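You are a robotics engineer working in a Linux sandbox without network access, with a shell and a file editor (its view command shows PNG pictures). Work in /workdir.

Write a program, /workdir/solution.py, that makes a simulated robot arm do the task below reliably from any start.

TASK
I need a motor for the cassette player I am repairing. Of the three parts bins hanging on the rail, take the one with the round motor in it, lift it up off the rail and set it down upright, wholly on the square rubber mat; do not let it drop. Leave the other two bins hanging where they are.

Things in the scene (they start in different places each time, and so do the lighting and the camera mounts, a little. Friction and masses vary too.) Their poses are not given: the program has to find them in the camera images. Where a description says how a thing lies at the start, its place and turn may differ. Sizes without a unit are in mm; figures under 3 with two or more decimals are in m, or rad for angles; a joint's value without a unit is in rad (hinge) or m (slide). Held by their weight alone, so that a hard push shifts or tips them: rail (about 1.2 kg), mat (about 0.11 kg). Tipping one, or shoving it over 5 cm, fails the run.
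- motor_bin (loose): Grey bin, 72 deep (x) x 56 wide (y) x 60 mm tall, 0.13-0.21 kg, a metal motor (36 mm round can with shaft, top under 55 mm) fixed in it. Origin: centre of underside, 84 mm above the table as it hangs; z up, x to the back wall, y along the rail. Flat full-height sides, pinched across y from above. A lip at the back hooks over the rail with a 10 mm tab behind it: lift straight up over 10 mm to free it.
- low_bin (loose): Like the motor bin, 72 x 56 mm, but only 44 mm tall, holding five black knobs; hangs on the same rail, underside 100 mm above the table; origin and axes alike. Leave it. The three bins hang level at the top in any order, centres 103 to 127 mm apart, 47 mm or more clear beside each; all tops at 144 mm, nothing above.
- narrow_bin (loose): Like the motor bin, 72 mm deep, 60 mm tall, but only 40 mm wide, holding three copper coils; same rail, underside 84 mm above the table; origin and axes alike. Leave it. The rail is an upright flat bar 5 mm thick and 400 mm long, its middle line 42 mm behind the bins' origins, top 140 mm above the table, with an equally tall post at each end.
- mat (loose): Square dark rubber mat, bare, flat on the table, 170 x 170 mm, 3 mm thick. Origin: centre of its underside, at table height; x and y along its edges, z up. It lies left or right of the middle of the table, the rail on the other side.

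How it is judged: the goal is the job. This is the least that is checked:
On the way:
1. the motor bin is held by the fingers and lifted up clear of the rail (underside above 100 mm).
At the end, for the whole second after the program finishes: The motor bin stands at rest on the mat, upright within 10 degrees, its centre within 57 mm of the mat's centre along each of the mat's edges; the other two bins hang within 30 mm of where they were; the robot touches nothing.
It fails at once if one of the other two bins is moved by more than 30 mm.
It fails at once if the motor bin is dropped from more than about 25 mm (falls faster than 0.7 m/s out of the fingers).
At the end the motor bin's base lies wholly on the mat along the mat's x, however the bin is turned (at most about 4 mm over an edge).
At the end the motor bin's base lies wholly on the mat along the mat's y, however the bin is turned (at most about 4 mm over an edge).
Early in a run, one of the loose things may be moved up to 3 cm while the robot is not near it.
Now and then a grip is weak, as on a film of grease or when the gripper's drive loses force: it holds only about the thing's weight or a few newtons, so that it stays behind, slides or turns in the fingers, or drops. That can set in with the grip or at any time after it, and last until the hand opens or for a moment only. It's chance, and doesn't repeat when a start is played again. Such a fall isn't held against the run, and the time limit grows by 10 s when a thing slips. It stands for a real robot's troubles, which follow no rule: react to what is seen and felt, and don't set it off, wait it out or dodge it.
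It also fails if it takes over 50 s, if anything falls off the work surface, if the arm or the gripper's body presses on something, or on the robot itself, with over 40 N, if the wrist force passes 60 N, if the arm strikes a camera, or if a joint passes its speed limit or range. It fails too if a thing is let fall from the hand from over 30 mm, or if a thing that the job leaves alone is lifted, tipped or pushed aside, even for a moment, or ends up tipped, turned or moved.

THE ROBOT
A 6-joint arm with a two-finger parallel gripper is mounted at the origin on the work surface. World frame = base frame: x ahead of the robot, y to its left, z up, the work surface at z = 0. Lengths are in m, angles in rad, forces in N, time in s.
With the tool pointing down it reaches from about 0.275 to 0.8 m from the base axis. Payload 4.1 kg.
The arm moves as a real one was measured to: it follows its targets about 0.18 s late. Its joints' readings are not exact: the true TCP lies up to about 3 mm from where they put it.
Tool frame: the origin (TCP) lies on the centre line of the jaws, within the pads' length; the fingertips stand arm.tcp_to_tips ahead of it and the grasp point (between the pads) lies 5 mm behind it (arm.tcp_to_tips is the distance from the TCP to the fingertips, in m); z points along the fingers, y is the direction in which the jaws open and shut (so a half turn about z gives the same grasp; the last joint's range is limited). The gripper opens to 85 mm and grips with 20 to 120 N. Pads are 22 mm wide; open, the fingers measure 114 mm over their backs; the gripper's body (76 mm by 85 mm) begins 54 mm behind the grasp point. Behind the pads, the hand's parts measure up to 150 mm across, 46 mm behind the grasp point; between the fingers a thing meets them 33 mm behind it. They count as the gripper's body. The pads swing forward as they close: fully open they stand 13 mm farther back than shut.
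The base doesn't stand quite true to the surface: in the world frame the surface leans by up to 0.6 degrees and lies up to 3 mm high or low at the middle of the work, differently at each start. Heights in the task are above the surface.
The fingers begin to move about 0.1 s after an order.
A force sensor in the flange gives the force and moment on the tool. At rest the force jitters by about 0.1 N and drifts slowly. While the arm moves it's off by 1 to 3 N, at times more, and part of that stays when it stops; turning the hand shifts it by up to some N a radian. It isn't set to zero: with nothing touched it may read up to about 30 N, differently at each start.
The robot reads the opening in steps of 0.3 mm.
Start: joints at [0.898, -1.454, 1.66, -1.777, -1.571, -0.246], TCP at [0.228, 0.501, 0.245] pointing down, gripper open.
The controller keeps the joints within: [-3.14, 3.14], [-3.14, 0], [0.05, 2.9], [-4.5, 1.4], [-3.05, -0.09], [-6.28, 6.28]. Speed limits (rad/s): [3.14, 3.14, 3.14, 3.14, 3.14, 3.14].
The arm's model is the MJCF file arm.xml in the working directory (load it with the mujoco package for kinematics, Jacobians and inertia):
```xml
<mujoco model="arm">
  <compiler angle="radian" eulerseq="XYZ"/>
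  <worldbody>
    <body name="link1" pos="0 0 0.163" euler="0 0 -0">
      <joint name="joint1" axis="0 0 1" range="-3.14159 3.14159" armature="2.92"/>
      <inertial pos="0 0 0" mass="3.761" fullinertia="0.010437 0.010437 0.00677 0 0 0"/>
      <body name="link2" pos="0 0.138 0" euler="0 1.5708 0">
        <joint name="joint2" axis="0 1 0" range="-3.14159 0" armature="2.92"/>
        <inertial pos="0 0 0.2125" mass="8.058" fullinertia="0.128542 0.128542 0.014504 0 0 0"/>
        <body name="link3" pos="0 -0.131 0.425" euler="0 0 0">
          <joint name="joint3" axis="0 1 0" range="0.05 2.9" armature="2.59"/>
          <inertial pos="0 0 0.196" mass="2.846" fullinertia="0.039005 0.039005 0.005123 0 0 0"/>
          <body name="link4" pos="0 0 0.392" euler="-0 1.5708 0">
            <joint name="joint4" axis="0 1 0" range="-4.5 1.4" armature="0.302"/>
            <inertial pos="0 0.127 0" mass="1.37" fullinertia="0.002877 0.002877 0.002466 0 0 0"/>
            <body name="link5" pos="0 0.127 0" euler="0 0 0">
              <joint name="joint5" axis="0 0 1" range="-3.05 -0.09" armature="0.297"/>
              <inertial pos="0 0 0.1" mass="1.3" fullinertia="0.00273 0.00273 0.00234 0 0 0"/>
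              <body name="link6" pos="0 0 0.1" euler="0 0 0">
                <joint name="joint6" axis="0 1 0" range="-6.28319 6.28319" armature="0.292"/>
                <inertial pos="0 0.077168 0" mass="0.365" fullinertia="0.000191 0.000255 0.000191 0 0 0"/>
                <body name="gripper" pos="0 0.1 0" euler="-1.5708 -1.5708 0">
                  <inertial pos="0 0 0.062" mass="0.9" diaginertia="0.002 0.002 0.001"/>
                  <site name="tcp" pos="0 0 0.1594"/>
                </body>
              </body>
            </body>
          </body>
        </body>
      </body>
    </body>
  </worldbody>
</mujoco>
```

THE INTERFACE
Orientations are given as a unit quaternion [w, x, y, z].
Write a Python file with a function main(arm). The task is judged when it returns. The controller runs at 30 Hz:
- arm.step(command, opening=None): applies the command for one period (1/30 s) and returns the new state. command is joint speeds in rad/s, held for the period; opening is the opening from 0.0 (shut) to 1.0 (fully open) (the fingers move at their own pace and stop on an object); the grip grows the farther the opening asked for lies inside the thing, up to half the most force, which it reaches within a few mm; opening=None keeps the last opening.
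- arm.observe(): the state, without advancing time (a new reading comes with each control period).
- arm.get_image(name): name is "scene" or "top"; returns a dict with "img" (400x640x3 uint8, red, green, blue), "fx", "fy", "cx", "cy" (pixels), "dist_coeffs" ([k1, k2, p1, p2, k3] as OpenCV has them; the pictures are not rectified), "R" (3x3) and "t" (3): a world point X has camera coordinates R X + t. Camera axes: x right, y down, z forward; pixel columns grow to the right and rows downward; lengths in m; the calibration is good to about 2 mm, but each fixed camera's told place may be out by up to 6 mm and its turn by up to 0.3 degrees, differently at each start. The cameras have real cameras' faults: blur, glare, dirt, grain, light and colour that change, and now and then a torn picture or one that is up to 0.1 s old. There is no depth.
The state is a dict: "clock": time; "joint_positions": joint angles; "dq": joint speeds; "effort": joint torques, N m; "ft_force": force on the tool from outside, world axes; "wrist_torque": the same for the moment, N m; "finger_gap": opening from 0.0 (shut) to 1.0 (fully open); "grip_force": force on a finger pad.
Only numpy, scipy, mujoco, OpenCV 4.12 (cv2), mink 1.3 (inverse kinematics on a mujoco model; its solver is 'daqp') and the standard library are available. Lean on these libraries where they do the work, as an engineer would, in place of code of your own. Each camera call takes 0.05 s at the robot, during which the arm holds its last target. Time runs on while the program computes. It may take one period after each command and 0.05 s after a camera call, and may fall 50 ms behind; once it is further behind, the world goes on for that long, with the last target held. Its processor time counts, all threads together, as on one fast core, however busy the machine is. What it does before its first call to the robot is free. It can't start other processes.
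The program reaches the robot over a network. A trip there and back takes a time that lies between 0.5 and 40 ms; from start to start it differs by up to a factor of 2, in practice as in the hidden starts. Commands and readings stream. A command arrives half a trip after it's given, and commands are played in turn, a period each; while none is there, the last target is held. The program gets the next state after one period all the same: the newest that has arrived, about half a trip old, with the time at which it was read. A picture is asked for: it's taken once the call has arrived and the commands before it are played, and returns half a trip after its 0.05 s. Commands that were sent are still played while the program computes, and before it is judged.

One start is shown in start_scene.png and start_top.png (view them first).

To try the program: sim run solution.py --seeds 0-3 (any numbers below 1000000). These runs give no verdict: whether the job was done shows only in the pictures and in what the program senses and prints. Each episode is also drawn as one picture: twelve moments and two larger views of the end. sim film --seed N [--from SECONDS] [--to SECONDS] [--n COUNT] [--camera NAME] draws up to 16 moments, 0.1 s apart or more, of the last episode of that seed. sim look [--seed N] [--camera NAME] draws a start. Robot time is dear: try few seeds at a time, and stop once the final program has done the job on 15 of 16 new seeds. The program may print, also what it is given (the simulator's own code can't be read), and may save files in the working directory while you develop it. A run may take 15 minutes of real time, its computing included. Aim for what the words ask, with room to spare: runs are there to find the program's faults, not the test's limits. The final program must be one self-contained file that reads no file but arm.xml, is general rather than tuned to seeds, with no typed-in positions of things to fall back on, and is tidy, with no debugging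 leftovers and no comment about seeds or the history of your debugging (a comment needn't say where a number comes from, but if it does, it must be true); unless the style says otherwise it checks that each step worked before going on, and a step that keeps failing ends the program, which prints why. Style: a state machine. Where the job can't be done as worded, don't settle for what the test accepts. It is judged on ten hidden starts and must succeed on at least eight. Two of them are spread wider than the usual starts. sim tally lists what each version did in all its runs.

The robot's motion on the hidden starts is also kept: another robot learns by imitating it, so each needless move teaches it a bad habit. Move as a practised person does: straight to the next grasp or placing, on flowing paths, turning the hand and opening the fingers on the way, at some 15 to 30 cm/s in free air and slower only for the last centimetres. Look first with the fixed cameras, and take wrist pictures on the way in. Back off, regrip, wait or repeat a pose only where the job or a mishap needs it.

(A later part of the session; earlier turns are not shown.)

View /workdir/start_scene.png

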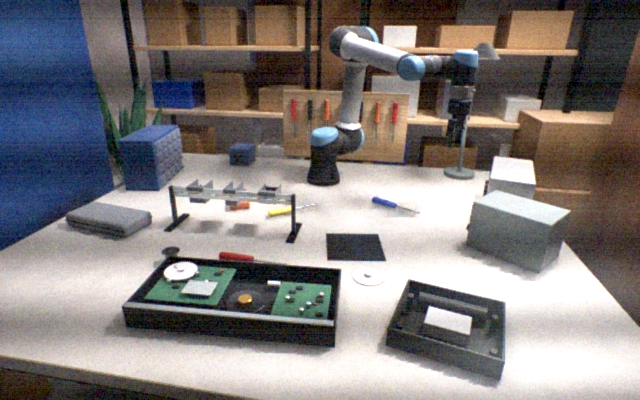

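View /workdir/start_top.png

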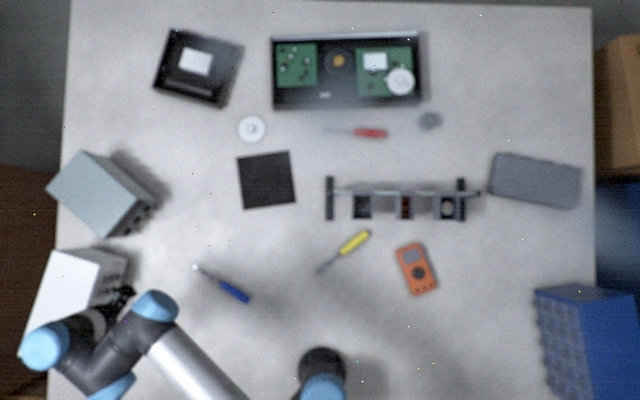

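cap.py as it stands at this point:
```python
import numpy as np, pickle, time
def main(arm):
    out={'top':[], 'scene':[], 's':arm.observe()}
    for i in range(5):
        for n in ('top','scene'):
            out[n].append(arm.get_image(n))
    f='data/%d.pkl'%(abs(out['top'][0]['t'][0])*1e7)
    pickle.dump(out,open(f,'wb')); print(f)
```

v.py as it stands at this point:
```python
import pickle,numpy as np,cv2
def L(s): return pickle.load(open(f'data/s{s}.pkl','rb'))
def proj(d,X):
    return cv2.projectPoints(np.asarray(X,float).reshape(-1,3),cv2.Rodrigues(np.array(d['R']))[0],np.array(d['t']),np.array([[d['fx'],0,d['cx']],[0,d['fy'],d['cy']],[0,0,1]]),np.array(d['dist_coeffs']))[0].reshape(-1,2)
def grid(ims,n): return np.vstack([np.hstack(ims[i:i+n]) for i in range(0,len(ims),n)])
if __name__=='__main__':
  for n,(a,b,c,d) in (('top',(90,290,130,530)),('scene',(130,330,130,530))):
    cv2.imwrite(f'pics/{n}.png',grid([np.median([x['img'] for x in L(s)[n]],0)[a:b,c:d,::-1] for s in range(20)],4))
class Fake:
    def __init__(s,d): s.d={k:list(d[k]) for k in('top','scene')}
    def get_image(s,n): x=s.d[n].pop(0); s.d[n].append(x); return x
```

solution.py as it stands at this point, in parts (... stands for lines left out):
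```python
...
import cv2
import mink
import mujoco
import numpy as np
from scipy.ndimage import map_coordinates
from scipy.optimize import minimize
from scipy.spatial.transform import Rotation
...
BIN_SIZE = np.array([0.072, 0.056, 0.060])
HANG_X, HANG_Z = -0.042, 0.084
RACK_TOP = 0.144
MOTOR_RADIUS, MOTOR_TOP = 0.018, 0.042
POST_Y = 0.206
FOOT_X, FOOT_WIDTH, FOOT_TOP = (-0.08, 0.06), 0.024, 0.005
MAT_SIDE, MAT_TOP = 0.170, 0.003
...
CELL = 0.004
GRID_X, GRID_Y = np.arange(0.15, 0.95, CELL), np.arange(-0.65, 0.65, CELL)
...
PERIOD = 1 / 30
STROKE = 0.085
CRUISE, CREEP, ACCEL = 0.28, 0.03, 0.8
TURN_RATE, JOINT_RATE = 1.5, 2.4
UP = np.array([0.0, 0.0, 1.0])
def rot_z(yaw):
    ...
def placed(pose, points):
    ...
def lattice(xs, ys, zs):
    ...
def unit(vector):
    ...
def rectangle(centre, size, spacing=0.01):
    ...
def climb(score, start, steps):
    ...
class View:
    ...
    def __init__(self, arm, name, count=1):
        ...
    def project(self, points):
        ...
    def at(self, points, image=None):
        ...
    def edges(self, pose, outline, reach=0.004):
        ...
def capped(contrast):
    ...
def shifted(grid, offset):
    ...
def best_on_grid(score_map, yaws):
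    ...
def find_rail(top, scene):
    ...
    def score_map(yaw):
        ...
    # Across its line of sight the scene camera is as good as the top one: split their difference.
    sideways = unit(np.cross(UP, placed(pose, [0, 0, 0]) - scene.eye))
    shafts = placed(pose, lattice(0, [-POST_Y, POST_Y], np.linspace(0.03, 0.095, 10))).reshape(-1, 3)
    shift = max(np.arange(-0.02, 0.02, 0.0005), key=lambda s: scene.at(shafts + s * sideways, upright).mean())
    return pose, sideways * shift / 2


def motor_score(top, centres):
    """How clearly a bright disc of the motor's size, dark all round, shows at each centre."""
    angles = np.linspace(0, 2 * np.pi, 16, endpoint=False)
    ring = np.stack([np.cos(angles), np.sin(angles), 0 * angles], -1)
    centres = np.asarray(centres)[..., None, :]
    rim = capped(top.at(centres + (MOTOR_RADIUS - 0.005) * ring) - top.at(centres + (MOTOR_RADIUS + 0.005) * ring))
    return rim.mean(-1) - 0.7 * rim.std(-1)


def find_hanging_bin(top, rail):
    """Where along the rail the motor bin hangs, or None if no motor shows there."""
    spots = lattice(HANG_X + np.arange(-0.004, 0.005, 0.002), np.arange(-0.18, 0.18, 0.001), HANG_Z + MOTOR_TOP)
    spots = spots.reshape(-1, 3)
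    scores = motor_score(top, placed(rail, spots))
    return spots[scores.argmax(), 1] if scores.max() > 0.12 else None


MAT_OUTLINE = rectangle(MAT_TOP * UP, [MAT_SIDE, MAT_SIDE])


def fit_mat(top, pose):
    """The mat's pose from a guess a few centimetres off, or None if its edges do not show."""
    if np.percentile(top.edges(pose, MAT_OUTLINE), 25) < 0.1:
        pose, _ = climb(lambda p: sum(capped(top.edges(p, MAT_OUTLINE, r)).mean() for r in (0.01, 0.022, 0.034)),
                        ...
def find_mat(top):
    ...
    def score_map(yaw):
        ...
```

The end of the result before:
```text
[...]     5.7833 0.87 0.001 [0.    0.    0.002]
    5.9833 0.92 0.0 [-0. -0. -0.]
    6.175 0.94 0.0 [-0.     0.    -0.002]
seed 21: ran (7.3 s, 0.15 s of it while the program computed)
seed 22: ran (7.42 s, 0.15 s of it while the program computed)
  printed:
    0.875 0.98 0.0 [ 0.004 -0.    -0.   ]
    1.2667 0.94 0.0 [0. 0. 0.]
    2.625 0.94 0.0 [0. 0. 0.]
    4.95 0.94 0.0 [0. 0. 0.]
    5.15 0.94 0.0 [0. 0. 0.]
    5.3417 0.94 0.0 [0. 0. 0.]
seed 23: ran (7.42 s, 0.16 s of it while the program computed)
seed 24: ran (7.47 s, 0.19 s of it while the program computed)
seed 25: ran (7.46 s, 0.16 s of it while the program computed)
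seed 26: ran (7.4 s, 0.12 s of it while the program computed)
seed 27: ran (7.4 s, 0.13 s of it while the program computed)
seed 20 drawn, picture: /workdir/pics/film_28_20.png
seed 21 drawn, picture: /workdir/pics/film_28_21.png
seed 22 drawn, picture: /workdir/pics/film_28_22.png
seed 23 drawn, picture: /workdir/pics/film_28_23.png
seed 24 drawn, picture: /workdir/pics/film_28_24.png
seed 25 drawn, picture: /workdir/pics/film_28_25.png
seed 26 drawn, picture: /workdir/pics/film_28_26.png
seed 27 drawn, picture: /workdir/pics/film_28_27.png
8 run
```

```bash
cd /workdir; sim run cap.py --seeds 20-23 | grep -E 'seed.*ran|data/' | paste - - | awk '{gsub(":","",$2); print "mv",$NF,"data/s"$2".pkl"}' | sh
cat > t3.py <<'E'
from v import *; from solution import *
ims=[];D=[]
g=np.arange(-.045,.0451,.0015)
for s in range(24):
    a=Fake(L(s));T,S=View(a,'top',3),View(a,'scene',3)
    r,b=find_rail(T,S);y=find_hanging_bin(T,r);D.append((View(a,'top'),r,y))
    P=placed(r,lattice(HANG_X-g,y-g,HANG_Z+MOTOR_TOP));im=a.get_image('top')['img']
    ims.append(cv2.resize(np.dstack([T.at(P,im[...,k]) for k in(2,1,0)]),None,fx=3,fy=3))
cv2.imwrite('pics/a.png',grid(ims,8))
P=lattice(np.linspace(-.03,.03,16),np.linspace(-.024,.024,13),0).reshape(-1,3);R=np.hypot(P[:,0],P[:,1])
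t=np.clip((.018-R)/.005,-1,1);t=unit(t-t.mean())
for s,(T,r,y) in enumerate(D):
    sp=lattice(HANG_X,np.arange(-.18,.18,.001),HANG_Z+MOTOR_TOP)
    v=T.at(placed(r,sp[:,None]+P));v-=v.mean(1,keepdims=True);n=v@t/np.sqrt((v**2).sum(1)+len(t)*.05**2)
    m=motor_score(T,placed(r,sp));far=abs(sp[:,1]-y)>.02
    print(s,*[f'| {k.max():.2f} {k[far].max():.2f} {1e3*(sp[k.argmax(),1]-y):.0f}' for k in(n,m,(n+m)/2)])
E
python t3.py
```

View /workdir/pics/a.png

```text
0 | 0.73 0.48 -2 | 0.50 0.10 0 | 0.61 0.27 -1
1 | 0.67 0.43 0 | 0.59 0.17 0 | 0.63 0.28 0
2 | 0.71 0.43 0 | 0.65 0.31 0 | 0.68 0.36 0
3 | 0.63 0.56 0 | 0.45 0.16 0 | 0.54 0.32 0
4 | 0.69 0.45 1 | 0.53 0.07 0 | 0.61 0.26 0
5 | 0.56 0.36 -2 | 0.27 0.13 0 | 0.41 0.19 -1
6 | 0.70 0.43 -1 | 0.57 0.09 -1 | 0.64 0.23 -1
7 | 0.66 0.57 0 | 0.49 0.37 0 | 0.57 0.47 0
8 | 0.63 0.46 0 | 0.50 0.09 0 | 0.56 0.26 0
9 | 0.80 0.50 0 | 0.71 0.30 0 | 0.76 0.39 0
10 | 0.67 0.37 1 | 0.50 0.07 0 | 0.58 0.20 0
11 | 0.74 0.39 0 | 0.54 0.15 0 | 0.64 0.27 0
12 | 0.81 0.40 0 | 0.78 0.23 0 | 0.79 0.28 0
13 | 0.84 0.47 0 | 0.67 0.20 0 | 0.76 0.30 0
14 | 0.80 0.40 0 | 0.70 0.11 0 | 0.75 0.25 0
15 | 0.77 0.45 0 | 0.66 0.15 0 | 0.72 0.30 0
16 | 0.74 0.59 0 | 0.64 0.21 0 | 0.69 0.37 0
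17 | 0.67 0.41 0 | 0.59 0.25 0 | 0.63 0.33 0
18 | 0.71 0.38 1 | 0.65 0.04 0 | 0.68 0.19 0
19 | 0.89 0.52 -1 | 0.86 0.23 0 | 0.88 0.37 0
20 | 0.85 0.41 -1 | 0.73 0.15 0 | 0.79 0.26 0
21 | 0.71 0.55 0 | 0.54 0.18 0 | 0.62 0.33 0
22 | 0.76 0.42 0 | 0.65 0.14 0 | 0.71 0.26 0
23 | 0.81 0.59 0 | 0.67 0.12 0 | 0.74 0.35 0
```

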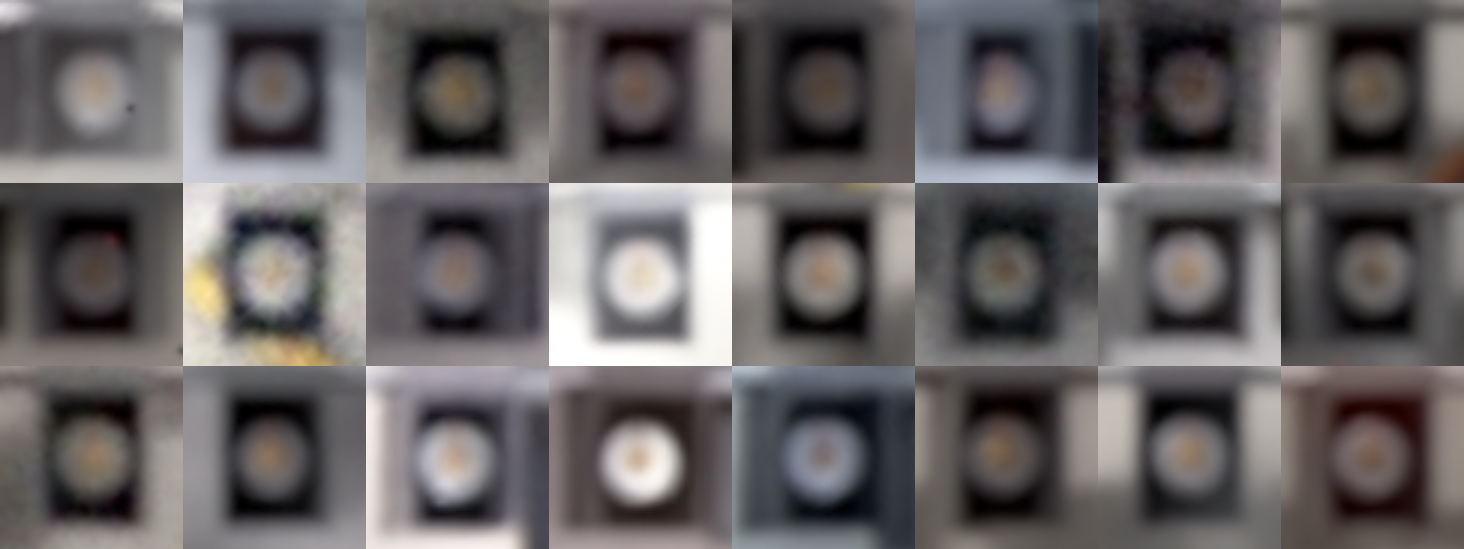

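```bash
cd /workdir; python - <<'E'
s=open('solution.py').read()
a=s.index('def motor_score'); b=s.index('MAT_OUTLINE =')
s=s[:a]+'''def motor_score(top, pose, spots):
    """How clearly the motor shows at each spot of a frame that is lined up with the bin.

    It is a bright disc with a dark strip of the bin's floor before and behind it.
    """
    def seen(offsets):
        return top.at(placed(pose, np.asarray(spots)[..., None, :] + offsets))

    angles = np.linspace(0, 2 * np.pi, 16, endpoint=False)
    ring = np.stack([np.cos(angles), np.sin(angles), 0 * angles], -1)
    rim = capped(seen((MOTOR_RADIUS - 0.005) * ring) - seen((MOTOR_RADIUS + 0.005) * ring))
    strips = []
    for end in (-1, 1):
        can, floor, beyond = (seen(lattice(end * x, [-0.009, 0, 0.009], 0)).mean(-1) for x in (0.008, 0.025, 0.042))
        strips.append(capped(np.minimum(can, beyond) - floor))
    return (rim.mean(-1) - 0.7 * rim.std(-1) + np.minimum(*strips)) / 2


def find_hanging_bin(top, rail):
    """Where along the rail the motor bin hangs, or None if no motor shows there."""
    spots = lattice(HANG_X + np.array([-0.002, 0, 0.002]), np.arange(-0.18, 0.18, 0.001), HANG_Z + MOTOR_TOP)
    spots = spots.reshape(-1, 3)
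    scores = motor_score(top, rail, spots)
    return spots[scores.argmax(), 1] if scores.max() > 0.15 else None


'''+s[b:]
open('vision.txt','w').write(s); open('solution.py','w').write(s)
E
cat > t3.py <<'E'
from v import *; from solution import *
for s in range(24):
    a=Fake(L(s));T,S=View(a,'top',3),View(a,'scene',3)
    r,b=find_rail(T,S);y=find_hanging_bin(T,r)
    sp=lattice(HANG_X+np.array([-.002,0,.002]),np.arange(-.18,.18,.001),HANG_Z+MOTOR_TOP).reshape(-1,3)
    k=motor_score(View(a,'top'),r,sp);far=abs(sp[:,1]-y)>.02
    m=find_mat(T)
    print(s,f'{y:.3f} {k.max():.2f} {k[far].max():.2f}',(fit_mat(T,m)-m).round(4))
E
python t3.py
cat > motion.txt <<'E'

# ---------------------------------------------------------------- motion

def hand_down(yaw):
    """The tool pointing down, its jaws closing along the y axis of a frame with this yaw."""
    return rot_z(yaw) @ np.diag([1.0, -1.0, -1.0])


def rounded(waypoints, blend):
    """Points about a millimetre apart along the waypoints, the corners rounded, and their distances."""
    points = [waypoints[0]]
    for before, corner, after in zip(waypoints, waypoints[1:], waypoints[2:]):
        enter, leave = (corner + unit(p - corner) * min(blend, np.linalg.norm(p - corner) / 2) for p in (before, after))
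        points += [(1 - u) ** 2 * enter + 2 * u * (1 - u) * corner + u * u * leave for u in np.linspace(0, 1, 40)]
    points = np.array(points + [waypoints[-1]])
    knots = np.r_[0, np.cumsum(np.linalg.norm(np.diff(points, axis=0), axis=1) + 1e-9)]
    along = np.linspace(0, knots[-1], 20 + int(knots[-1] / 0.001))
    return np.column_stack([np.interp(along, knots, p) for p in points.T]), along


class Robot:
    def __init__(self, arm):
        self.arm = arm
        model = mujoco.MjModel.from_xml_path("arm.xml")
        self.target, self.sensed = mink.Configuration(model), mink.Configuration(model)
        self.task = mink.FrameTask("tcp", "site", position_cost=1.0, orientation_cost=0.3)
        self.limits = [mink.ConfigurationLimit(model),
                       mink.VelocityLimit(model, {model.joint(i).name: JOINT_RATE for i in range(model.njnt)})]
        self.state = arm.observe()
        self.target.update(self.state["joint_positions"])
        pose = self.target.get_transform_frame_to_world("tcp", "site")
        self.position, self.rotation = pose.translation(), pose.rotation().as_matrix()
        self.speed, self.opening = 0.0, 1.0

    def tcp(self):
        self.sensed.update(self.state["joint_positions"])
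        return self.sensed.get_transform_frame_to_world("tcp", "site").translation()

    def step(self):
        self.task.set_target(mink.SE3.from_rotation_and_translation(mink.SO3.from_matrix(self.rotation), self.position))
        rates = mink.solve_ik(self.target, [self.task], PERIOD, "daqp", damping=1e-6, limits=self.limits)
        self.target.integrate_inplace(rates, PERIOD)
        self.state = self.arm.step(rates, self.opening)

    def hold(self, seconds):
        self.speed = 0.0
        for _ in range(round(seconds / PERIOD)):
            self.step()

    def travel(self, waypoints, rotation=None, limit=None, blend=0.05, turn=(0,1)):
        points, along = rounded([self.position, *waypoints], blend)
        ds = along[1]
        start = self.rotation
        swing = Rotation.from_matrix((start if rotation is None else rotation) @ start.T).as_rotvec()
        u = np.clip((along/along[-1] - turn[0]) / (turn[1] - turn[0]), 0, 1)
        share = u * u * (3 - 2 * u)
        bend = np.linalg.norm(np.gradient(np.gradient(points, ds, axis=0), ds, axis=0), axis=1)
        speed = np.minimum(CRUISE, np.sqrt(1.5*ACCEL / (bend + 1e-6)))
        speed = np.minimum(speed, TURN_RATE / (np.linalg.norm(swing) * np.gradient(share, ds) + 1e-6))
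        if limit: speed = np.minimum(speed, limit(along, along[-1] - along))
        speed[0], speed[-1] = self.speed, 0
        for order in (range(1, len(speed)), range(len(speed) - 2, 0, -1)):
            for i in order:
                speed[i] = min(speed[i], (speed[i - order.step] ** 2 + 2 * ACCEL * ds) ** 0.5)
        times = np.r_[0, np.cumsum(2 * ds / (speed[1:] + speed[:-1]))]
        for t in np.arange(PERIOD, times[-1] + PERIOD, PERIOD):
            self.position = np.array([np.interp(t, times, p) for p in points.T])
            self.rotation = Rotation.from_rotvec(swing * np.interp(t, times, share)).as_matrix() @ start
            self.speed = np.interp(t, times, speed)
            self.step()
            yield

def main(arm):
    R=Robot(arm)
    T,S=View(arm,'top',3),View(arm,'scene',3); r,b=find_rail(T,S); m=find_mat(T); y=find_hanging_bin(T,r)
    g=placed(r,[HANG_X,y,RACK_TOP-.025])+b
    H=max((hand_down(r[2]+k) for k in(0,np.pi)),key=lambda h:np.trace(h@R.rotation.T))
    print(R.rotation.round(2).tolist(),r,y,m)
    seen=False
    for _ in R.travel([g+.1*UP,g],H,lambda d,l:.08+3*np.maximum(l-.04,0),turn=(0,.8)):
        if not seen and np.linalg.norm((R.position-g)[:2])<.05:
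            seen=True;T=View(arm,'top');print('relook',R.state['clock'],find_hanging_bin(T,r),fit_mat(T,m))
    R.hold(.1);R.opening=.4;R.hold(.7)
    View(arm,'scene');T=View(arm,'top');m2=fit_mat(T,m);print(m2,R.state['finger_gap'],R.state['grip_force'])
    if m2 is not None:m=m2
    p=placed(m,[0,0,.038])+b
    for _ in R.travel([g+.115*UP,p+.195*UP,p+.01*UP],None,lambda d,l:np.minimum(.08+5*np.maximum(d-.012,0),.03+4*l)):pass
    f=R.state['ft_force'][2]
    for _ in R.travel([p-.01*UP],None,lambda d,l:.02):
        if R.state['ft_force'][2]-f>4:break
    print('down',R.tcp()-p,R.state['finger_gap'],R.state['grip_force'])
    R.position=R.tcp();R.hold(.2);View(arm,'scene');R.opening=1;R.hold(.5)
    for _ in R.travel([p+.12*UP]):pass
    R.hold(.2);View(arm,'scene');View(arm,'top')
E
cat > wrap.txt <<'E'

_main=main
def main(arm):
    import pickle
    class Rec:
        tcp_to_tips=arm.tcp_to_tips
        S=[];I=[]
        def observe(s): return arm.observe()
        def step(s,c,o=None):
            if 'tamper' in globals(): o=tamper(s.S,o)
            x=arm.step(c,o); s.S.append(dict(x,cmd=np.array(c),o=o)); return x
        def get_image(s,n):
            x=arm.get_image(n); s.I.append((n,arm.observe()['clock'],x)); return x
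    r=Rec()
    try: _main(r)
    finally:
        f='logs/t%d.pkl'%(abs(r.I[0][2]['t'][0])*1e7); pickle.dump((r.S,r.I),open(f,'wb')); print(f)
E
cat > go.sh <<'E'
mkdir -p logs; cat solution.py wrap.txt $2 > dev.py; sim run dev.py --seeds $1 > out.txt
awk -v p="$3" '/^seed [0-9]+:/{s=$2;gsub(":","",s)} /logs\/t/{print "mv",$1,"logs/"p s".pkl"}' out.txt | sh; grep -v logs/t out.txt
E
cat > tr.py <<'E'
import pickle,sys,numpy as np,mujoco
m=mujoco.MjModel.from_xml_path('arm.xml');d=mujoco.MjData(m)
S,I=pickle.load(open(f'logs/{sys.argv[1]}.pkl','rb'));a,b,k=map(float,sys.argv[2:5])
np.set_printoptions(suppress=True,linewidth=200)
for s in S[::int(k)]:
    if a<=s['clock']<=b:
        d.qpos[:]=s['joint_positions'];mujoco.mj_kinematics(m,d)
        print(f"{s['clock']:.2f}",(d.site_xpos[0]*1e3).round(1),(s['ft_force']-S[0]['ft_force']).round(1),(s['wrist_torque']-S[0]['wrist_torque']).round(2),f"{s['o']:.2f} {s['finger_gap']*85:.1f} {s['grip_force']:.1f}")
E
cat vision.txt motion.txt > solution.py; sh go.sh 0-3; python tr.py 1 3 12 2
```

```text
0 0.121 0.55 0.07 [0. 0. 0.]
1 0.119 0.74 0.16 [0. 0. 0.]
2 0.002 0.80 0.20 [ 0.0031 -0.0002  0.0013]
3 -0.002 0.70 0.23 [ 0.0001  0.0001 -0.0016]
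4 0.122 0.74 0.27 [0. 0. 0.]
5 -0.114 0.59 0.22 [0. 0. 0.]
6 0.120 0.73 0.16 [0. 0. 0.]
7 -0.004 0.73 0.27 [-0.      0.0001 -0.0004]
8 0.113 0.72 0.21 [-0.     -0.0001  0.0018]
9 -0.112 0.82 0.19 [0. 0. 0.]
10 -0.119 0.73 0.28 [0. 0. 0.]
11 -0.111 0.69 0.16 [0. 0. 0.]
12 0.112 0.87 0.31 [-0.0001  0.      0.0019]
13 -0.005 0.77 0.27 [0. 0. 0.]
14 -0.111 0.81 0.22 [ 0.0001 -0.     -0.0007]
15 0.111 0.81 0.29 [0.0001 0.     0.0014]
16 -0.118 0.80 0.32 [0. 0. 0.]
17 0.108 0.78 0.26 [0.0001 0.0002 0.002 ]
18 -0.123 0.80 0.23 [0. 0. 0.]
19 -0.114 0.89 0.30 [0. 0. 0.]
20 -0.119 0.84 0.29 [ 0.0001 -0.      0.0014]
21 0.004 0.75 0.26 [ 0.0005 -0.0001 -0.0006]
22 -0.110 0.75 0.29 [ 0.      0.     -0.0015]
23 -0.005 0.80 0.19 [-0.0002 -0.0001 -0.0009]
seed 0: ran (11.69 s, 0.19 s of it while the program computed)
  peaks (forces smoothed over 0.04 s; joint_speed as a share of its limit): {'wrist_N': 18.96, 'joint_speed': 0.36}
  printed:
    [[0.41, 0.91, -0.0], [0.91, -0.41, -0.0], [-0.0, 0.0, -1.0]] [ 0.54763267  0.21002357 -0.38876313] 0.12100000000000027 [ 0.62594064 -0.2129805   0.18308186]
    relook 1.9417 0.12100000000000027 [ 0.62602429 -0.21293149  0.18260889]
    [ 0.62897183 -0.22973777  0.17762737] 0.6498009367681499 63.25942039489746
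    down [ 1.41132083e-05  4.79651031e-06 -1.92932565e-03] 0.6498009367681499 64.56906080245972
seed 1: ran (11.62 s, 0.21 s of it while the program computed)
  peaks (forces smoothed over 0.04 s; joint_speed as a share of its limit): {'wrist_N': 21.0, 'joint_speed': 0.23}
  printed:
    [[0.41, 0.91, 0.0], [0.91, -0.41, 0.0], [0.0, 0.0, -1.0]] [ 0.53637178 -0.16720731  0.31431952] 0.11900000000000027 [0.6059195  0.25628259 0.29296278]
    relook 2.7667 0.11800000000000027 [0.63332371 0.24681767 0.29324615]
    [0.63002795 0.24616417 0.29228642] 0.6498009367681499 62.74150371551514
    down [-3.18996535e-05  2.24692051e-06  1.11850769e-05] 0.6498009367681499 64.44140911102295
seed 2: ran (11.27 s, 0.23 s of it while the program computed)
  peaks (forces smoothed over 0.04 s; joint_speed as a share of its limit): {'wrist_N': 21.52, 'joint_speed': 0.3}
  printed:
    [[0.41, 0.91, -0.0], [0.91, -0.41, -0.0], [-0.0, 0.0, -1.0]] [ 0.44907697  0.15556157 -0.38036691] 0.0020000000000001683 [ 0.58705711 -0.25950755  0.01600049]
    relook 1.95 0.0020000000000001683 [ 0.60325082 -0.24915627  0.00190534]
    [ 0.6019791  -0.24953344 -0.00966932] 0.6498009367681499 61.941726207733154
    down [ 9.26811408e-05 -4.88159336e-05 -1.09416290e-03] 0.6498009367681499 64.66776251792908
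seed 3: ran (12.27 s, 0.22 s of it while the program computed)
  peaks (forces smoothed over 0.04 s; joint_speed as a share of its limit): {'wrist_N': 26.52, 'joint_speed': 0.24}
  printed:
    [[0.41, 0.91, -0.0], [0.91, -0.41, 0.0], [-0.0, -0.0, -1.0]] [ 0.54203095 -0.25297368  0.18764084] -0.0019999999999998352 [ 0.56575951  0.11887053 -0.27447399]
    relook 3.45 None [ 0.58676944  0.1108227  -0.27175874]
    [ 0.58653127  0.11085494 -0.27032251] 0.6467213114754098 62.52508521080017
    down [8.25776159e-05 1.44379646e-05 2.85229211e-03] 0.6467213114754098 66.07008934020996
seed 0 drawn, picture: /workdir/pics/film_36_0.png
seed 1 drawn, picture: /workdir/pics/film_36_1.png
seed 2 drawn, picture: /workdir/pics/film_36_2.png
seed 3 drawn, picture: /workdir/pics/film_36_3.png
4 run
3.03 [448.7 -39.8 217.4] [-2.6 -0.6  0.7] [ 0.03  0.05 -0.06] 1.00 85.1 0.0
3.10 [453.3 -51.  211.5] [-3.5 -1.2  0.7] [-0.01  0.02 -0.07] 1.00 85.1 0.0
3.17 [456.8 -59.9 203. ] [-3.3 -1.5  0.5] [-0.03  0.01 -0.06] 1.00 85.1 0.0
3.23 [459.2 -66.1 193.4] [-2.6 -1.1 -0.8] [-0.02 -0.   -0.08] 1.00 85.1 0.0
3.30 [460.6 -69.8 183.9] [-3.7 -1.2 -0.3] [ 0.02  0.05 -0.08] 1.00 85.1 0.0
3.37 [461.3 -71.8 175.3] [-3.8 -0.7 -0.3] [ 0.03  0.03 -0.03] 1.00 85.1 0.0
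3.43 [461.6 -72.8 167.9] [-3.1 -0.8  0.2] [ 0.08  0.03 -0.06] 1.00 85.1 0.0
3.50 [461.8 -73.3 161.4] [-3.3 -0.3 -0.8] [ 0.07  0.04 -0.07] 1.00 85.1 0.0
3.57 [461.9 -73.5 155.5] [-3.7 -0.8 -0.7] [ 0.05  0.04 -0.06] 1.00 85.1 0.0
3.63 [462.  -73.6 149.9] [-3.  -0.8 -0.6] [ 0.06  0.05 -0.07] 1.00 85.1 0.0
3.70 [462.  -73.6 144.5] [-3.4 -0.9 -0.7] [ 0.08  0.05 -0.08] 1.00 85.1 0.0
3.77 [462.  -73.7 139.1] [-3.5  0.1 -0.6] [ 0.05  0.08 -0.06] 1.00 85.1 0.0
3.83 [462.  -73.7 133.7] [-3.5 -0.5 -0.4] [ 0.06  0.06 -0.05] 1.00 85.1 0.0
3.90 [462.  -73.7 128.5] [-3.9 -0.5  0. ] [ 0.07  0.05 -0.08] 1.00 85.1 0.0
3.97 [461.9 -73.6 124.3] [-3.4 -0.6 -0.9] [ 0.09  0.05 -0.07] 1.00 85.1 0.0
4.03 [461.9 -73.6 121.8] [-3.6 -0.5 -0.5] [ 0.07  0.06 -0.06] 0.40 85.1 0.0
4.10 [461.9 -73.6 120.3] [-3.7 -0.3 -0.8] [ 0.08  0.06 -0.08] 0.40 85.1 0.0
4.17 [461.9 -73.6 119.6] [-3.6 -0.5 -0.4] [ 0.07  0.04 -0.07] 0.40 78.3 0.0
4.23 [461.9 -73.6 119.3] [-3.3 -1.  -0.1] [ 0.09  0.04 -0.06] 0.40 69.4 0.0
4.30 [461.9 -73.6 119.1] [-3.7 -0.4 -0.1] [ 0.08  0.04 -0.07] 0.40 59.9 0.0
4.37 [462.1 -73.8 119.4] [-5.7 -1.   5.1] [-0.05  0.48  0.01] 0.40 55.2 62.8
4.43 [462.1 -73.8 119.3] [-5.5 -1.   5.2] [-0.05  0.45 -0.01] 0.40 55.2 62.7
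4.50 [462.1 -73.8 119.3] [-5.5 -0.8  5.7] [-0.04  0.46 -0.01] 0.40 55.2 62.7
4.57 [462.1 -73.8 119.3] [-5.7 -0.8  5.3] [-0.03  0.47 -0.01] 0.40 55.2 62.7
4.63 [462.1 -73.8 119.3] [-5.5 -0.7  5.2] [-0.02  0.48 -0.01] 0.40 55.2 62.7
4.70 [462.1 -73.8 119.3] [-6.  -1.   5.4] [-0.03  0.48  0.  ] 0.40 55.2 62.7
4.88 [462.1 -73.8 119.3] [-5.5 -1.   4.6] [-0.05  0.41 -0.02] 0.40 55.2 62.8
4.95 [462.  -73.7 119.6] [-1.3 -0.9 -2.8] [ 0.01 -0.45 -0.06] 0.40 55.2 63.6
5.02 [461.8 -73.5 120.8] [-1.8 -0.2 -2.7] [ 0.2  -0.32 -0.02] 0.40 55.0 63.7
5.08 [461.8 -73.5 123.9] [-2.6  0.3 -2.7] [ 0.14 -0.18 -0.02] 0.40 55.0 63.6
5.15 [461.8 -73.5 128.3] [-2.6 -0.4 -2.1] [ 0.11 -0.05 -0.04] 0.40 55.0 63.6
5.22 [461.8 -73.6 134.1] [-3.3 -0.1 -2.6] [ 0.06  0.11 -0.06] 0.40 55.0 63.6
5.28 [461.8 -73.6 141.9] [-3.9 -1.  -3.4] [ 0.07  0.13 -0.06] 0.40 55.0 63.6
5.35 [461.9 -73.6 152.3] [-3.7 -1.7 -2.9] [ 0.05  0.12 -0.07] 0.40 55.0 63.6
5.42 [462.1 -73.6 165.8] [-3.4 -1.2 -3.5] [ 0.07  0.08 -0.07] 0.40 55.0 63.6
5.48 [462.8 -73.  181.3] [-3.7 -0.8 -1.9] [-0.03  0.13 -0.06] 0.40 55.0 63.6
5.55 [464.4 -70.5 196.6] [-3.2 -1.8 -0.8] [-0.07  0.12 -0.06] 0.40 55.0 63.6
5.62 [467.2 -65.4 209.8] [-4.3 -1.3 -1. ] [-0.08  0.16 -0.07] 0.40 55.0 63.6
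5.68 [471.7 -57.1 219.9] [-4.  -1.6 -1.1] [-0.08  0.17 -0.08] 0.40 55.0 63.6
5.75 [477.9 -45.8 226.6] [-3.5 -0.4 -1.2] [-0.04  0.13 -0.06] 0.40 55.0 63.6
5.82 [485.4 -32.1 230.3] [-4.2 -1.  -1.8] [-0.01  0.1  -0.05] 0.40 55.0 63.6
5.88 [493.5 -17.  232.1] [-3.9 -0.8 -1.7] [ 0.03  0.08 -0.06] 0.40 55.0 63.6
5.95 [502.1  -1.3 233. ] [-4.5 -0.7 -2.3] [ 0.04  0.09 -0.05] 0.40 55.0 63.6
6.02 [510.8  14.7 233.4] [-3.3 -0.1 -1.9] [ 0.06  0.08 -0.07] 0.40 55.0 63.6
6.08 [519.7  30.9 233.6] [-2.6 -1.4 -1.1] [ 0.06  0.06 -0.06] 0.40 55.0 63.6
6.15 [528.6  47.3 233.6] [-3.2 -0.5 -1.7] [ 0.06  0.07 -0.08] 0.40 55.0 63.6
6.22 [537.5  63.6 233.7] [-3.5 -0.1 -0.7] [ 0.06  0.07 -0.07] 0.40 55.0 63.6
6.28 [546.4  80.  233.6] [-3.5 -0.7 -2. ] [ 0.07  0.07 -0.07] 0.40 55.0 63.6
6.35 [555.3  96.4 233.6] [-4.1 -1.1 -2.4] [ 0.06  0.08 -0.08] 0.40 55.0 63.6
6.42 [564.2 112.8 233.6] [-3.3 -0.3 -1.3] [ 0.06  0.07 -0.06] 0.40 55.0 63.6
6.48 [573.2 129.2 233.5] [-3.2 -1.2 -2.3] [ 0.06  0.06 -0.07] 0.40 55.0 63.6
6.55 [582.1 145.6 233.5] [-3.5  0.3 -1.1] [ 0.07  0.07 -0.07] 0.40 55.0 63.6
6.62 [591.  162.  233.5] [-3.7 -0.4 -2.2] [ 0.08  0.05 -0.06] 0.40 55.0 63.6
6.68 [600.  178.4 233.3] [-4.4 -1.6 -1.6] [ 0.08  0.06 -0.05] 0.40 55.0 63.6
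6.75 [608.6 194.3 232. ] [-2.7 -0.3 -0.6] [ 0.15  0.02 -0.07] 0.40 55.0 63.6
6.82 [616.3 208.5 228.4] [-3.1  0.5 -2.1] [ 0.19  0.   -0.05] 0.40 55.0 63.6
6.88 [622.4 220.1 221.6] [-2.6  0.3 -0.7] [ 0.23 -0.02 -0.08] 0.40 55.0 63.6
6.95 [626.9 228.6 211.2] [-4.   0.7  0. ] [ 0.23 -0.03 -0.08] 0.40 55.0 63.6
7.02 [629.7 234.  197.1] [-2.9 -0.3 -0.9] [ 0.2   0.01 -0.06] 0.40 55.0 63.6
7.08 [631.3 236.9 180.8] [-3.3 -0.  -0.6] [ 0.14  0.02 -0.06] 0.40 55.0 63.6
7.15 [632.1 238.3 163.2] [-3.4  0.9 -1.2] [ 0.12  0.04 -0.05] 0.40 55.0 63.6
7.22 [632.5 239.  145.1] [-3. -0. -2.] [ 0.08  0.06 -0.07] 0.40 55.0 63.6
7.28 [632.7 239.3 126.9] [-3.3 -1.7 -2.3] [ 0.08  0.06 -0.06] 0.40 55.0 63.6
7.35 [632.6 239.5 110. ] [-4.4 -1.5 -2.1] [ 0.08  0.06 -0.07] 0.40 55.0 63.6
7.42 [632.5 239.5  95.3] [-3.8 -0.9 -2.6] [ 0.07  0.07 -0.05] 0.40 55.0 63.6
7.48 [632.4 239.5  83.2] [-3.2 -0.5 -1.7] [ 0.07  0.04 -0.06] 0.40 55.0 63.6
7.55 [632.3 239.5  73.6] [-3.6 -1.2 -2.2] [ 0.08  0.07 -0.06] 0.40 55.0 63.6
7.62 [632.2 239.5  66. ] [-3.9 -0.5 -2.6] [ 0.07  0.06 -0.06] 0.40 55.0 63.6
7.68 [632.2 239.5  60.1] [-3.2 -1.5 -1.5] [ 0.08  0.05 -0.07] 0.40 55.0 63.6
7.75 [632.2 239.5  55.5] [-3.3 -1.5 -1. ] [ 0.05  0.05 -0.06] 0.40 55.0 63.6
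7.82 [632.2 239.5  52.1] [-3.7 -0.7 -1. ] [ 0.05  0.04 -0.07] 0.40 55.0 63.6
7.88 [632.1 239.5  49.8] [-3.3 -0.8 -1.8] [ 0.06  0.07 -0.07] 0.40 55.0 63.6
7.95 [632.2 239.5  48.2] [-2.9 -1.  -1.3] [ 0.08  0.06 -0.06] 0.40 55.0 63.6
8.02 [632.2 239.5  46.7] [-3.1 -0.7 -0.9] [ 0.1   0.06 -0.06] 0.40 55.0 63.6
8.08 [632.2 239.5  45.3] [-3.3 -0.7 -1. ] [ 0.06  0.06 -0.06] 0.40 55.0 63.6
8.15 [632.2 239.5  44. ] [-3.1 -0.6 -1.1] [ 0.07  0.04 -0.05] 0.40 55.0 63.6
8.22 [632.2 239.5  42.6] [-3.2 -0.2 -1.9] [ 0.07  0.06 -0.06] 0.40 55.0 63.6
8.28 [632.2 239.5  41.3] [-3.7 -0.5 -1.3] [ 0.07  0.04 -0.07] 0.40 55.0 63.6
8.35 [632.2 239.5  39.9] [-3.6 -0.9 -1.4] [ 0.07  0.08 -0.07] 0.40 55.0 63.6
8.42 [632.2 239.5  38.6] [-3.4 -0.6 -1.1] [ 0.08  0.06 -0.06] 0.40 55.0 63.6
8.48 [632.4 239.6  37.8] [-9.4 -1.3 17.2] [-0.34  2.3  -0.08] 0.40 55.2 65.3
8.55 [632.5 239.6  37.8] [-11.9  -2.2  19.3] [-0.62  3.05 -0.09] 0.40 55.2 66.1
8.62 [632.3 239.6  38. ] [-8.8 -1.8 10.1] [-0.39  1.87 -0.08] 0.40 55.2 65.1
8.74 [632.3 239.6  38.1] [-6.1 -1.3  4.7] [-0.18  0.96 -0.06] 1.00 55.2 64.5
8.81 [632.3 239.6  38.1] [-5.3 -0.7  3.8] [-0.12  0.75 -0.07] 1.00 55.2 64.3
8.88 [632.3 239.6  38. ] [-3.6 -0.7  0.4] [ 0.07  0.04 -0.07] 1.00 62.0 0.0
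8.94 [632.3 239.5  38. ] [-3.8 -0.8  0.5] [ 0.07  0.05 -0.07] 1.00 71.5 0.0
9.01 [632.3 239.5  38. ] [-3.8 -0.7  0.3] [ 0.08  0.05 -0.08] 1.00 80.4 0.0
9.07 [632.3 239.5  38. ] [-3.8 -0.7  0.3] [ 0.09  0.04 -0.06] 1.00 84.8 0.0
9.14 [632.3 239.5  38. ] [-3.4 -0.4  0.3] [ 0.08  0.04 -0.06] 1.00 85.1 0.0
9.21 [632.3 239.5  38. ] [-3.8 -0.7  0.3] [ 0.08  0.04 -0.07] 1.00 85.1 0.0
9.28 [632.3 239.5  38. ] [-3.7 -0.5  0.1] [ 0.07  0.04 -0.07] 1.00 85.1 0.0
9.34 [632.2 239.5  38.3] [-3.8 -0.8 -0. ] [ 0.09  0.01 -0.06] 1.00 85.1 0.0
9.41 [632.1 239.5  39.9] [-3.5 -0.3 -0.8] [ 0.07  0.03 -0.07] 1.00 85.1 0.0
9.47 [632.1 239.5  43.8] [-3.4 -0.9 -1.1] [ 0.07  0.05 -0.06] 1.00 85.1 0.0
9.54 [632.1 239.5  50.7] [-3.4 -0.1 -1.2] [ 0.07  0.04 -0.06] 1.00 85.1 0.0
9.61 [632.2 239.5  60.8] [-3.8 -0.4 -0.9] [ 0.07  0.03 -0.08] 1.00 85.1 0.0
9.68 [632.3 239.5  74.3] [-2.8 -0.5 -1.5] [ 0.07  0.06 -0.07] 1.00 85.1 0.0
9.74 [632.5 239.6  90.2] [-2.9 -1.   0.3] [ 0.08  0.04 -0.06] 1.00 85.1 0.0
9.81 [632.8 239.6 106.7] [-2.7 -1.2  1.1] [ 0.06  0.05 -0.07] 1.00 85.1 0.0
9.88 [632.9 239.6 121.9] [-3.3 -0.6  0.9] [ 0.08  0.04 -0.06] 1.00 85.1 0.0
9.94 [632.9 239.6 134.7] [-3.4 -0.8  0.1] [ 0.07  0.06 -0.08] 1.00 85.1 0.0
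10.01 [632.8 239.6 144.5] [-3.  -0.5  0.8] [ 0.09  0.05 -0.06] 1.00 85.1 0.0
10.07 [632.7 239.6 151. ] [-2.8 -0.8  0.8] [ 0.07  0.06 -0.07] 1.00 85.1 0.0
10.14 [632.6 239.6 154.6] [-2.9 -1.1  0.7] [ 0.07  0.05 -0.06] 1.00 85.1 0.0
10.21 [632.4 239.6 156.4] [-3.  -0.7  0.2] [ 0.07  0.06 -0.07] 1.00 85.1 0.0
```

View /workdir/pics/film_36_1.png

```bash
cd /workdir; cat > im.py <<'E'
from v import *; import sys
n=int(sys.argv[1]);ims=[]
for s in sys.argv[2:]:
    S,I=pickle.load(open(f'logs/{s}.pkl','rb'))
    for c,t,x in I[-n:]:
        im=x['img'][90:310,130:530,::-1].copy();cv2.putText(im,f'{s} {t:.1f}',(3,14),0,.5,(0,0,255));ims.append(im)
cv2.imwrite('pics/a.png',grid(ims,n))
E
python im.py 6 0 1 2 3; python tr.py 3 4.5 6 2;python tr.py 0 3 4.5 2
```

View /workdir/pics/a.png

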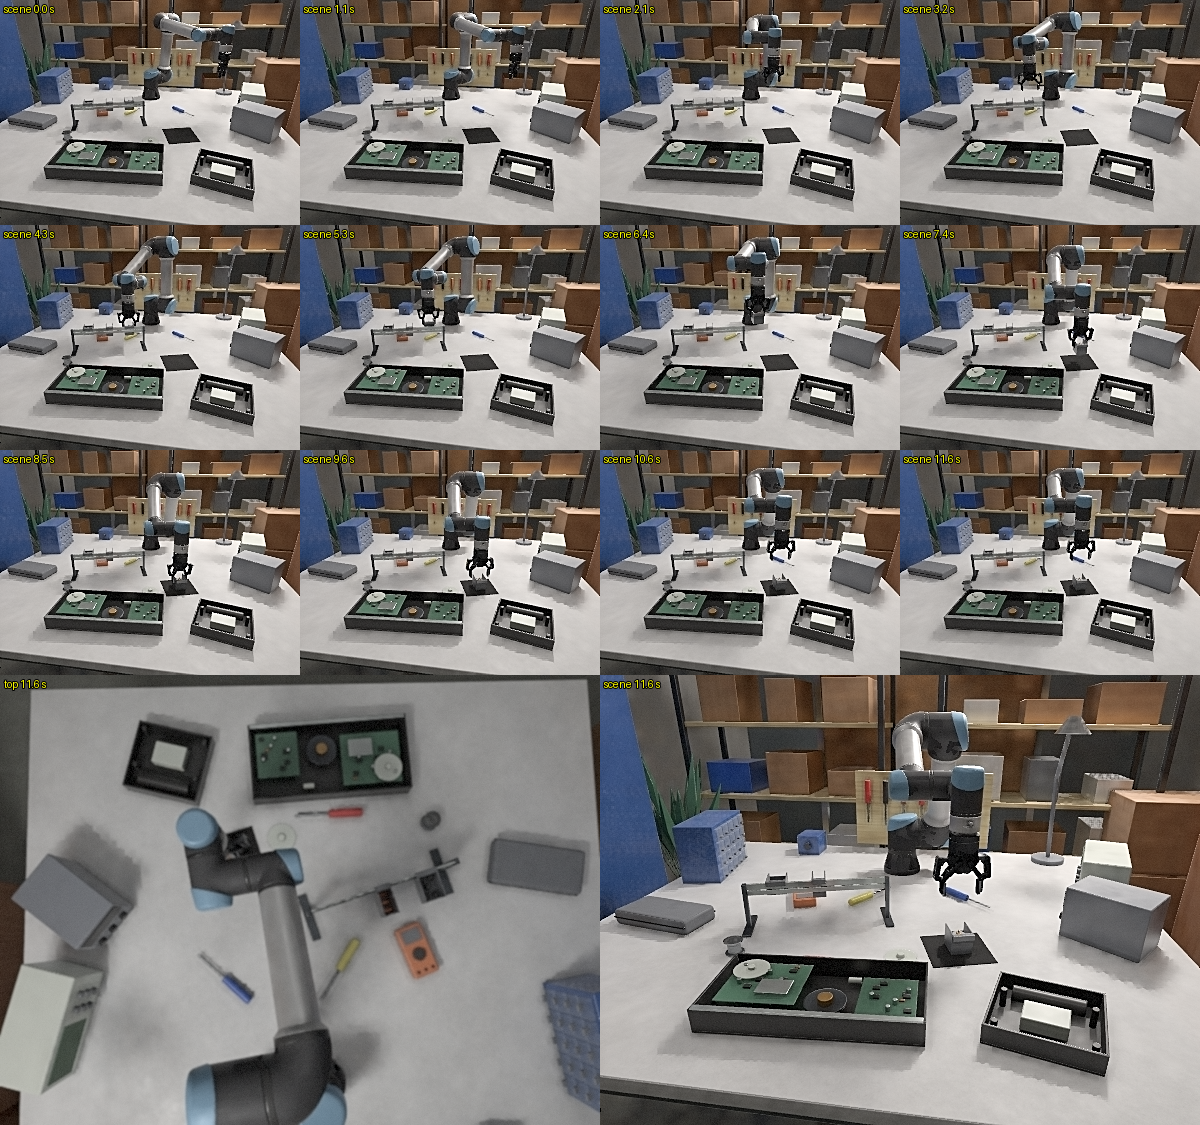

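```text
4.51 [ 500.6 -261.4  134.4] [ 0.5 -1.  -0.2] [-0.02 -0.02  0.06] 1.00 85.1 0.0
4.58 [ 500.6 -261.4  129.2] [ 0.5 -0.7 -0.4] [-0.04 -0.01  0.03] 1.00 85.1 0.0
4.64 [ 500.5 -261.4  124.7] [ 0.  -0.4 -0.8] [-0.01 -0.01  0.04] 1.00 85.1 0.0
4.71 [ 500.5 -261.4  121.9] [ 0.6 -0.7 -0.9] [-0.03 -0.02  0.05] 0.40 85.1 0.0
4.78 [ 500.5 -261.4  120.4] [ 0.2 -1.  -0.9] [-0.02 -0.02  0.05] 0.40 85.1 0.0
4.84 [ 500.5 -261.4  119.7] [ 0.4 -0.6 -0.4] [-0.02 -0.01  0.03] 0.40 78.3 0.0
4.91 [ 500.5 -261.4  119.3] [ 0.1 -0.6 -0.3] [-0.02 -0.02  0.04] 0.40 69.4 0.0
4.97 [ 500.5 -261.3  119.2] [-0.   0.   0.3] [0.16 0.03 0.06] 0.40 59.9 0.4
5.04 [ 500.6 -261.4  119.3] [-1.   1.   4.2] [0.51 0.32 0.08] 0.40 55.0 62.5
5.11 [ 500.6 -261.4  119.3] [-1.3  0.4  4.6] [0.46 0.36 0.07] 0.40 55.0 62.5
5.17 [ 500.6 -261.4  119.3] [-1.3  0.5  4.5] [0.46 0.38 0.07] 0.40 55.0 62.5
5.24 [ 500.6 -261.4  119.3] [-1.   0.8  4.6] [0.47 0.38 0.07] 0.40 55.0 62.5
5.31 [ 500.6 -261.4  119.3] [-1.2  0.6  4.6] [0.46 0.39 0.08] 0.40 55.0 62.5
5.38 [ 500.6 -261.4  119.3] [-1.3  0.5  4.4] [0.46 0.4  0.08] 0.40 55.0 62.5
5.56 [ 500.6 -261.4  119.3] [-0.9  0.7  4.2] [0.44 0.37 0.08] 0.40 55.0 62.5
5.62 [ 500.6 -261.3  119.5] [ 2.8 -1.1 -3. ] [-0.04 -0.45  0.01] 0.40 55.0 63.6
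5.69 [ 500.5 -261.2  120.8] [ 2.5 -0.6 -3.1] [ 0.08 -0.47  0.05] 0.40 55.0 63.6
5.76 [ 500.5 -261.2  123.9] [ 1.8 -0.8 -2.4] [ 0.01 -0.16  0.04] 0.40 55.0 63.6
5.83 [ 500.4 -261.3  128.2] [ 0.7 -1.  -3.1] [-0.05  0.14  0.04] 0.40 55.0 63.5
5.89 [ 500.3 -261.3  134. ] [-1.1 -0.5 -3.2] [-0.08  0.38  0.04] 0.40 55.0 63.5
5.96 [ 500.3 -261.3  141.7] [-0.9 -1.7 -3.5] [-0.14  0.59  0.05] 0.40 55.0 64.4
3.03 [554.7 337.2 130.5] [ 5.5 -7.6  0.3] [-0.26  0.08  0.08] 1.00 85.1 0.0
3.10 [554.6 337.2 125.8] [ 5.4 -6.7 -0. ] [-0.28  0.12  0.08] 1.00 85.1 0.0
3.17 [554.6 337.2 122.5] [ 4.8 -7.3 -0.6] [-0.27  0.12  0.07] 1.00 85.1 0.0
3.23 [554.6 337.1 120.7] [ 5.1 -7.6 -0.3] [-0.27  0.13  0.1 ] 0.40 85.1 0.0
3.30 [554.6 337.2 119.8] [ 5.1 -7.2  0.1] [-0.26  0.1   0.07] 0.40 82.7 0.0
3.37 [554.6 337.2 119.4] [ 4.7 -7.7  0.5] [-0.29  0.13  0.08] 0.40 74.1 0.0
3.43 [554.7 337.  119.2] [  2.4 -11.8   4.1] [-1.43  0.71  0.11] 0.40 64.7 2.3
3.50 [554.7 336.9 119.3] [ 1.9 -5.8 18.1] [0.07 0.51 0.33] 0.40 55.2 43.5
3.57 [554.9 337.1 119.5] [ 4.2 -9.   5.4] [-0.72  0.28  0.16] 0.40 55.2 63.3
3.63 [554.9 337.1 119.5] [ 4.  -9.   4.9] [-0.74  0.28  0.15] 0.40 55.2 63.3
3.70 [554.9 337.1 119.5] [ 4.1 -9.   5.1] [-0.75  0.29  0.14] 0.40 55.2 63.3
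3.77 [554.9 337.1 119.5] [ 4.1 -9.   5.2] [-0.76  0.27  0.15] 0.40 55.2 63.3
3.83 [554.9 337.1 119.5] [ 3.9 -9.2  5.3] [-0.76  0.3   0.15] 0.40 55.2 63.3
4.02 [554.9 337.1 119.5] [ 3.8 -9.   5.1] [-0.75  0.29  0.14] 0.40 55.2 63.3
4.08 [554.9 337.1 119.5] [ 5.6 -8.5  2.3] [-0.57 -0.08  0.18] 0.40 55.2 63.4
4.15 [554.7 337.  119.9] [ 6.5 -7.4 -3.1] [-0.36 -0.26  0.16] 0.40 55.2 63.7
4.22 [554.6 337.  122.1] [ 7.1 -7.9 -2.6] [-0.39 -0.22  0.14] 0.40 55.2 63.7
4.28 [554.6 337.  125.8] [ 6.  -7.6 -3.2] [-0.32 -0.05  0.14] 0.40 55.2 63.7
4.35 [554.5 337.1 130.8] [ 4.6 -7.8 -3.2] [-0.27  0.17  0.07] 0.40 55.2 63.6
4.42 [554.5 337.1 137.5] [ 4.2 -6.6 -2.8] [-0.23  0.24  0.08] 0.40 55.2 63.7
4.48 [554.5 337.1 146.6] [ 4.3 -6.5 -3.1] [-0.22  0.23  0.1 ] 0.40 55.2 63.7
```

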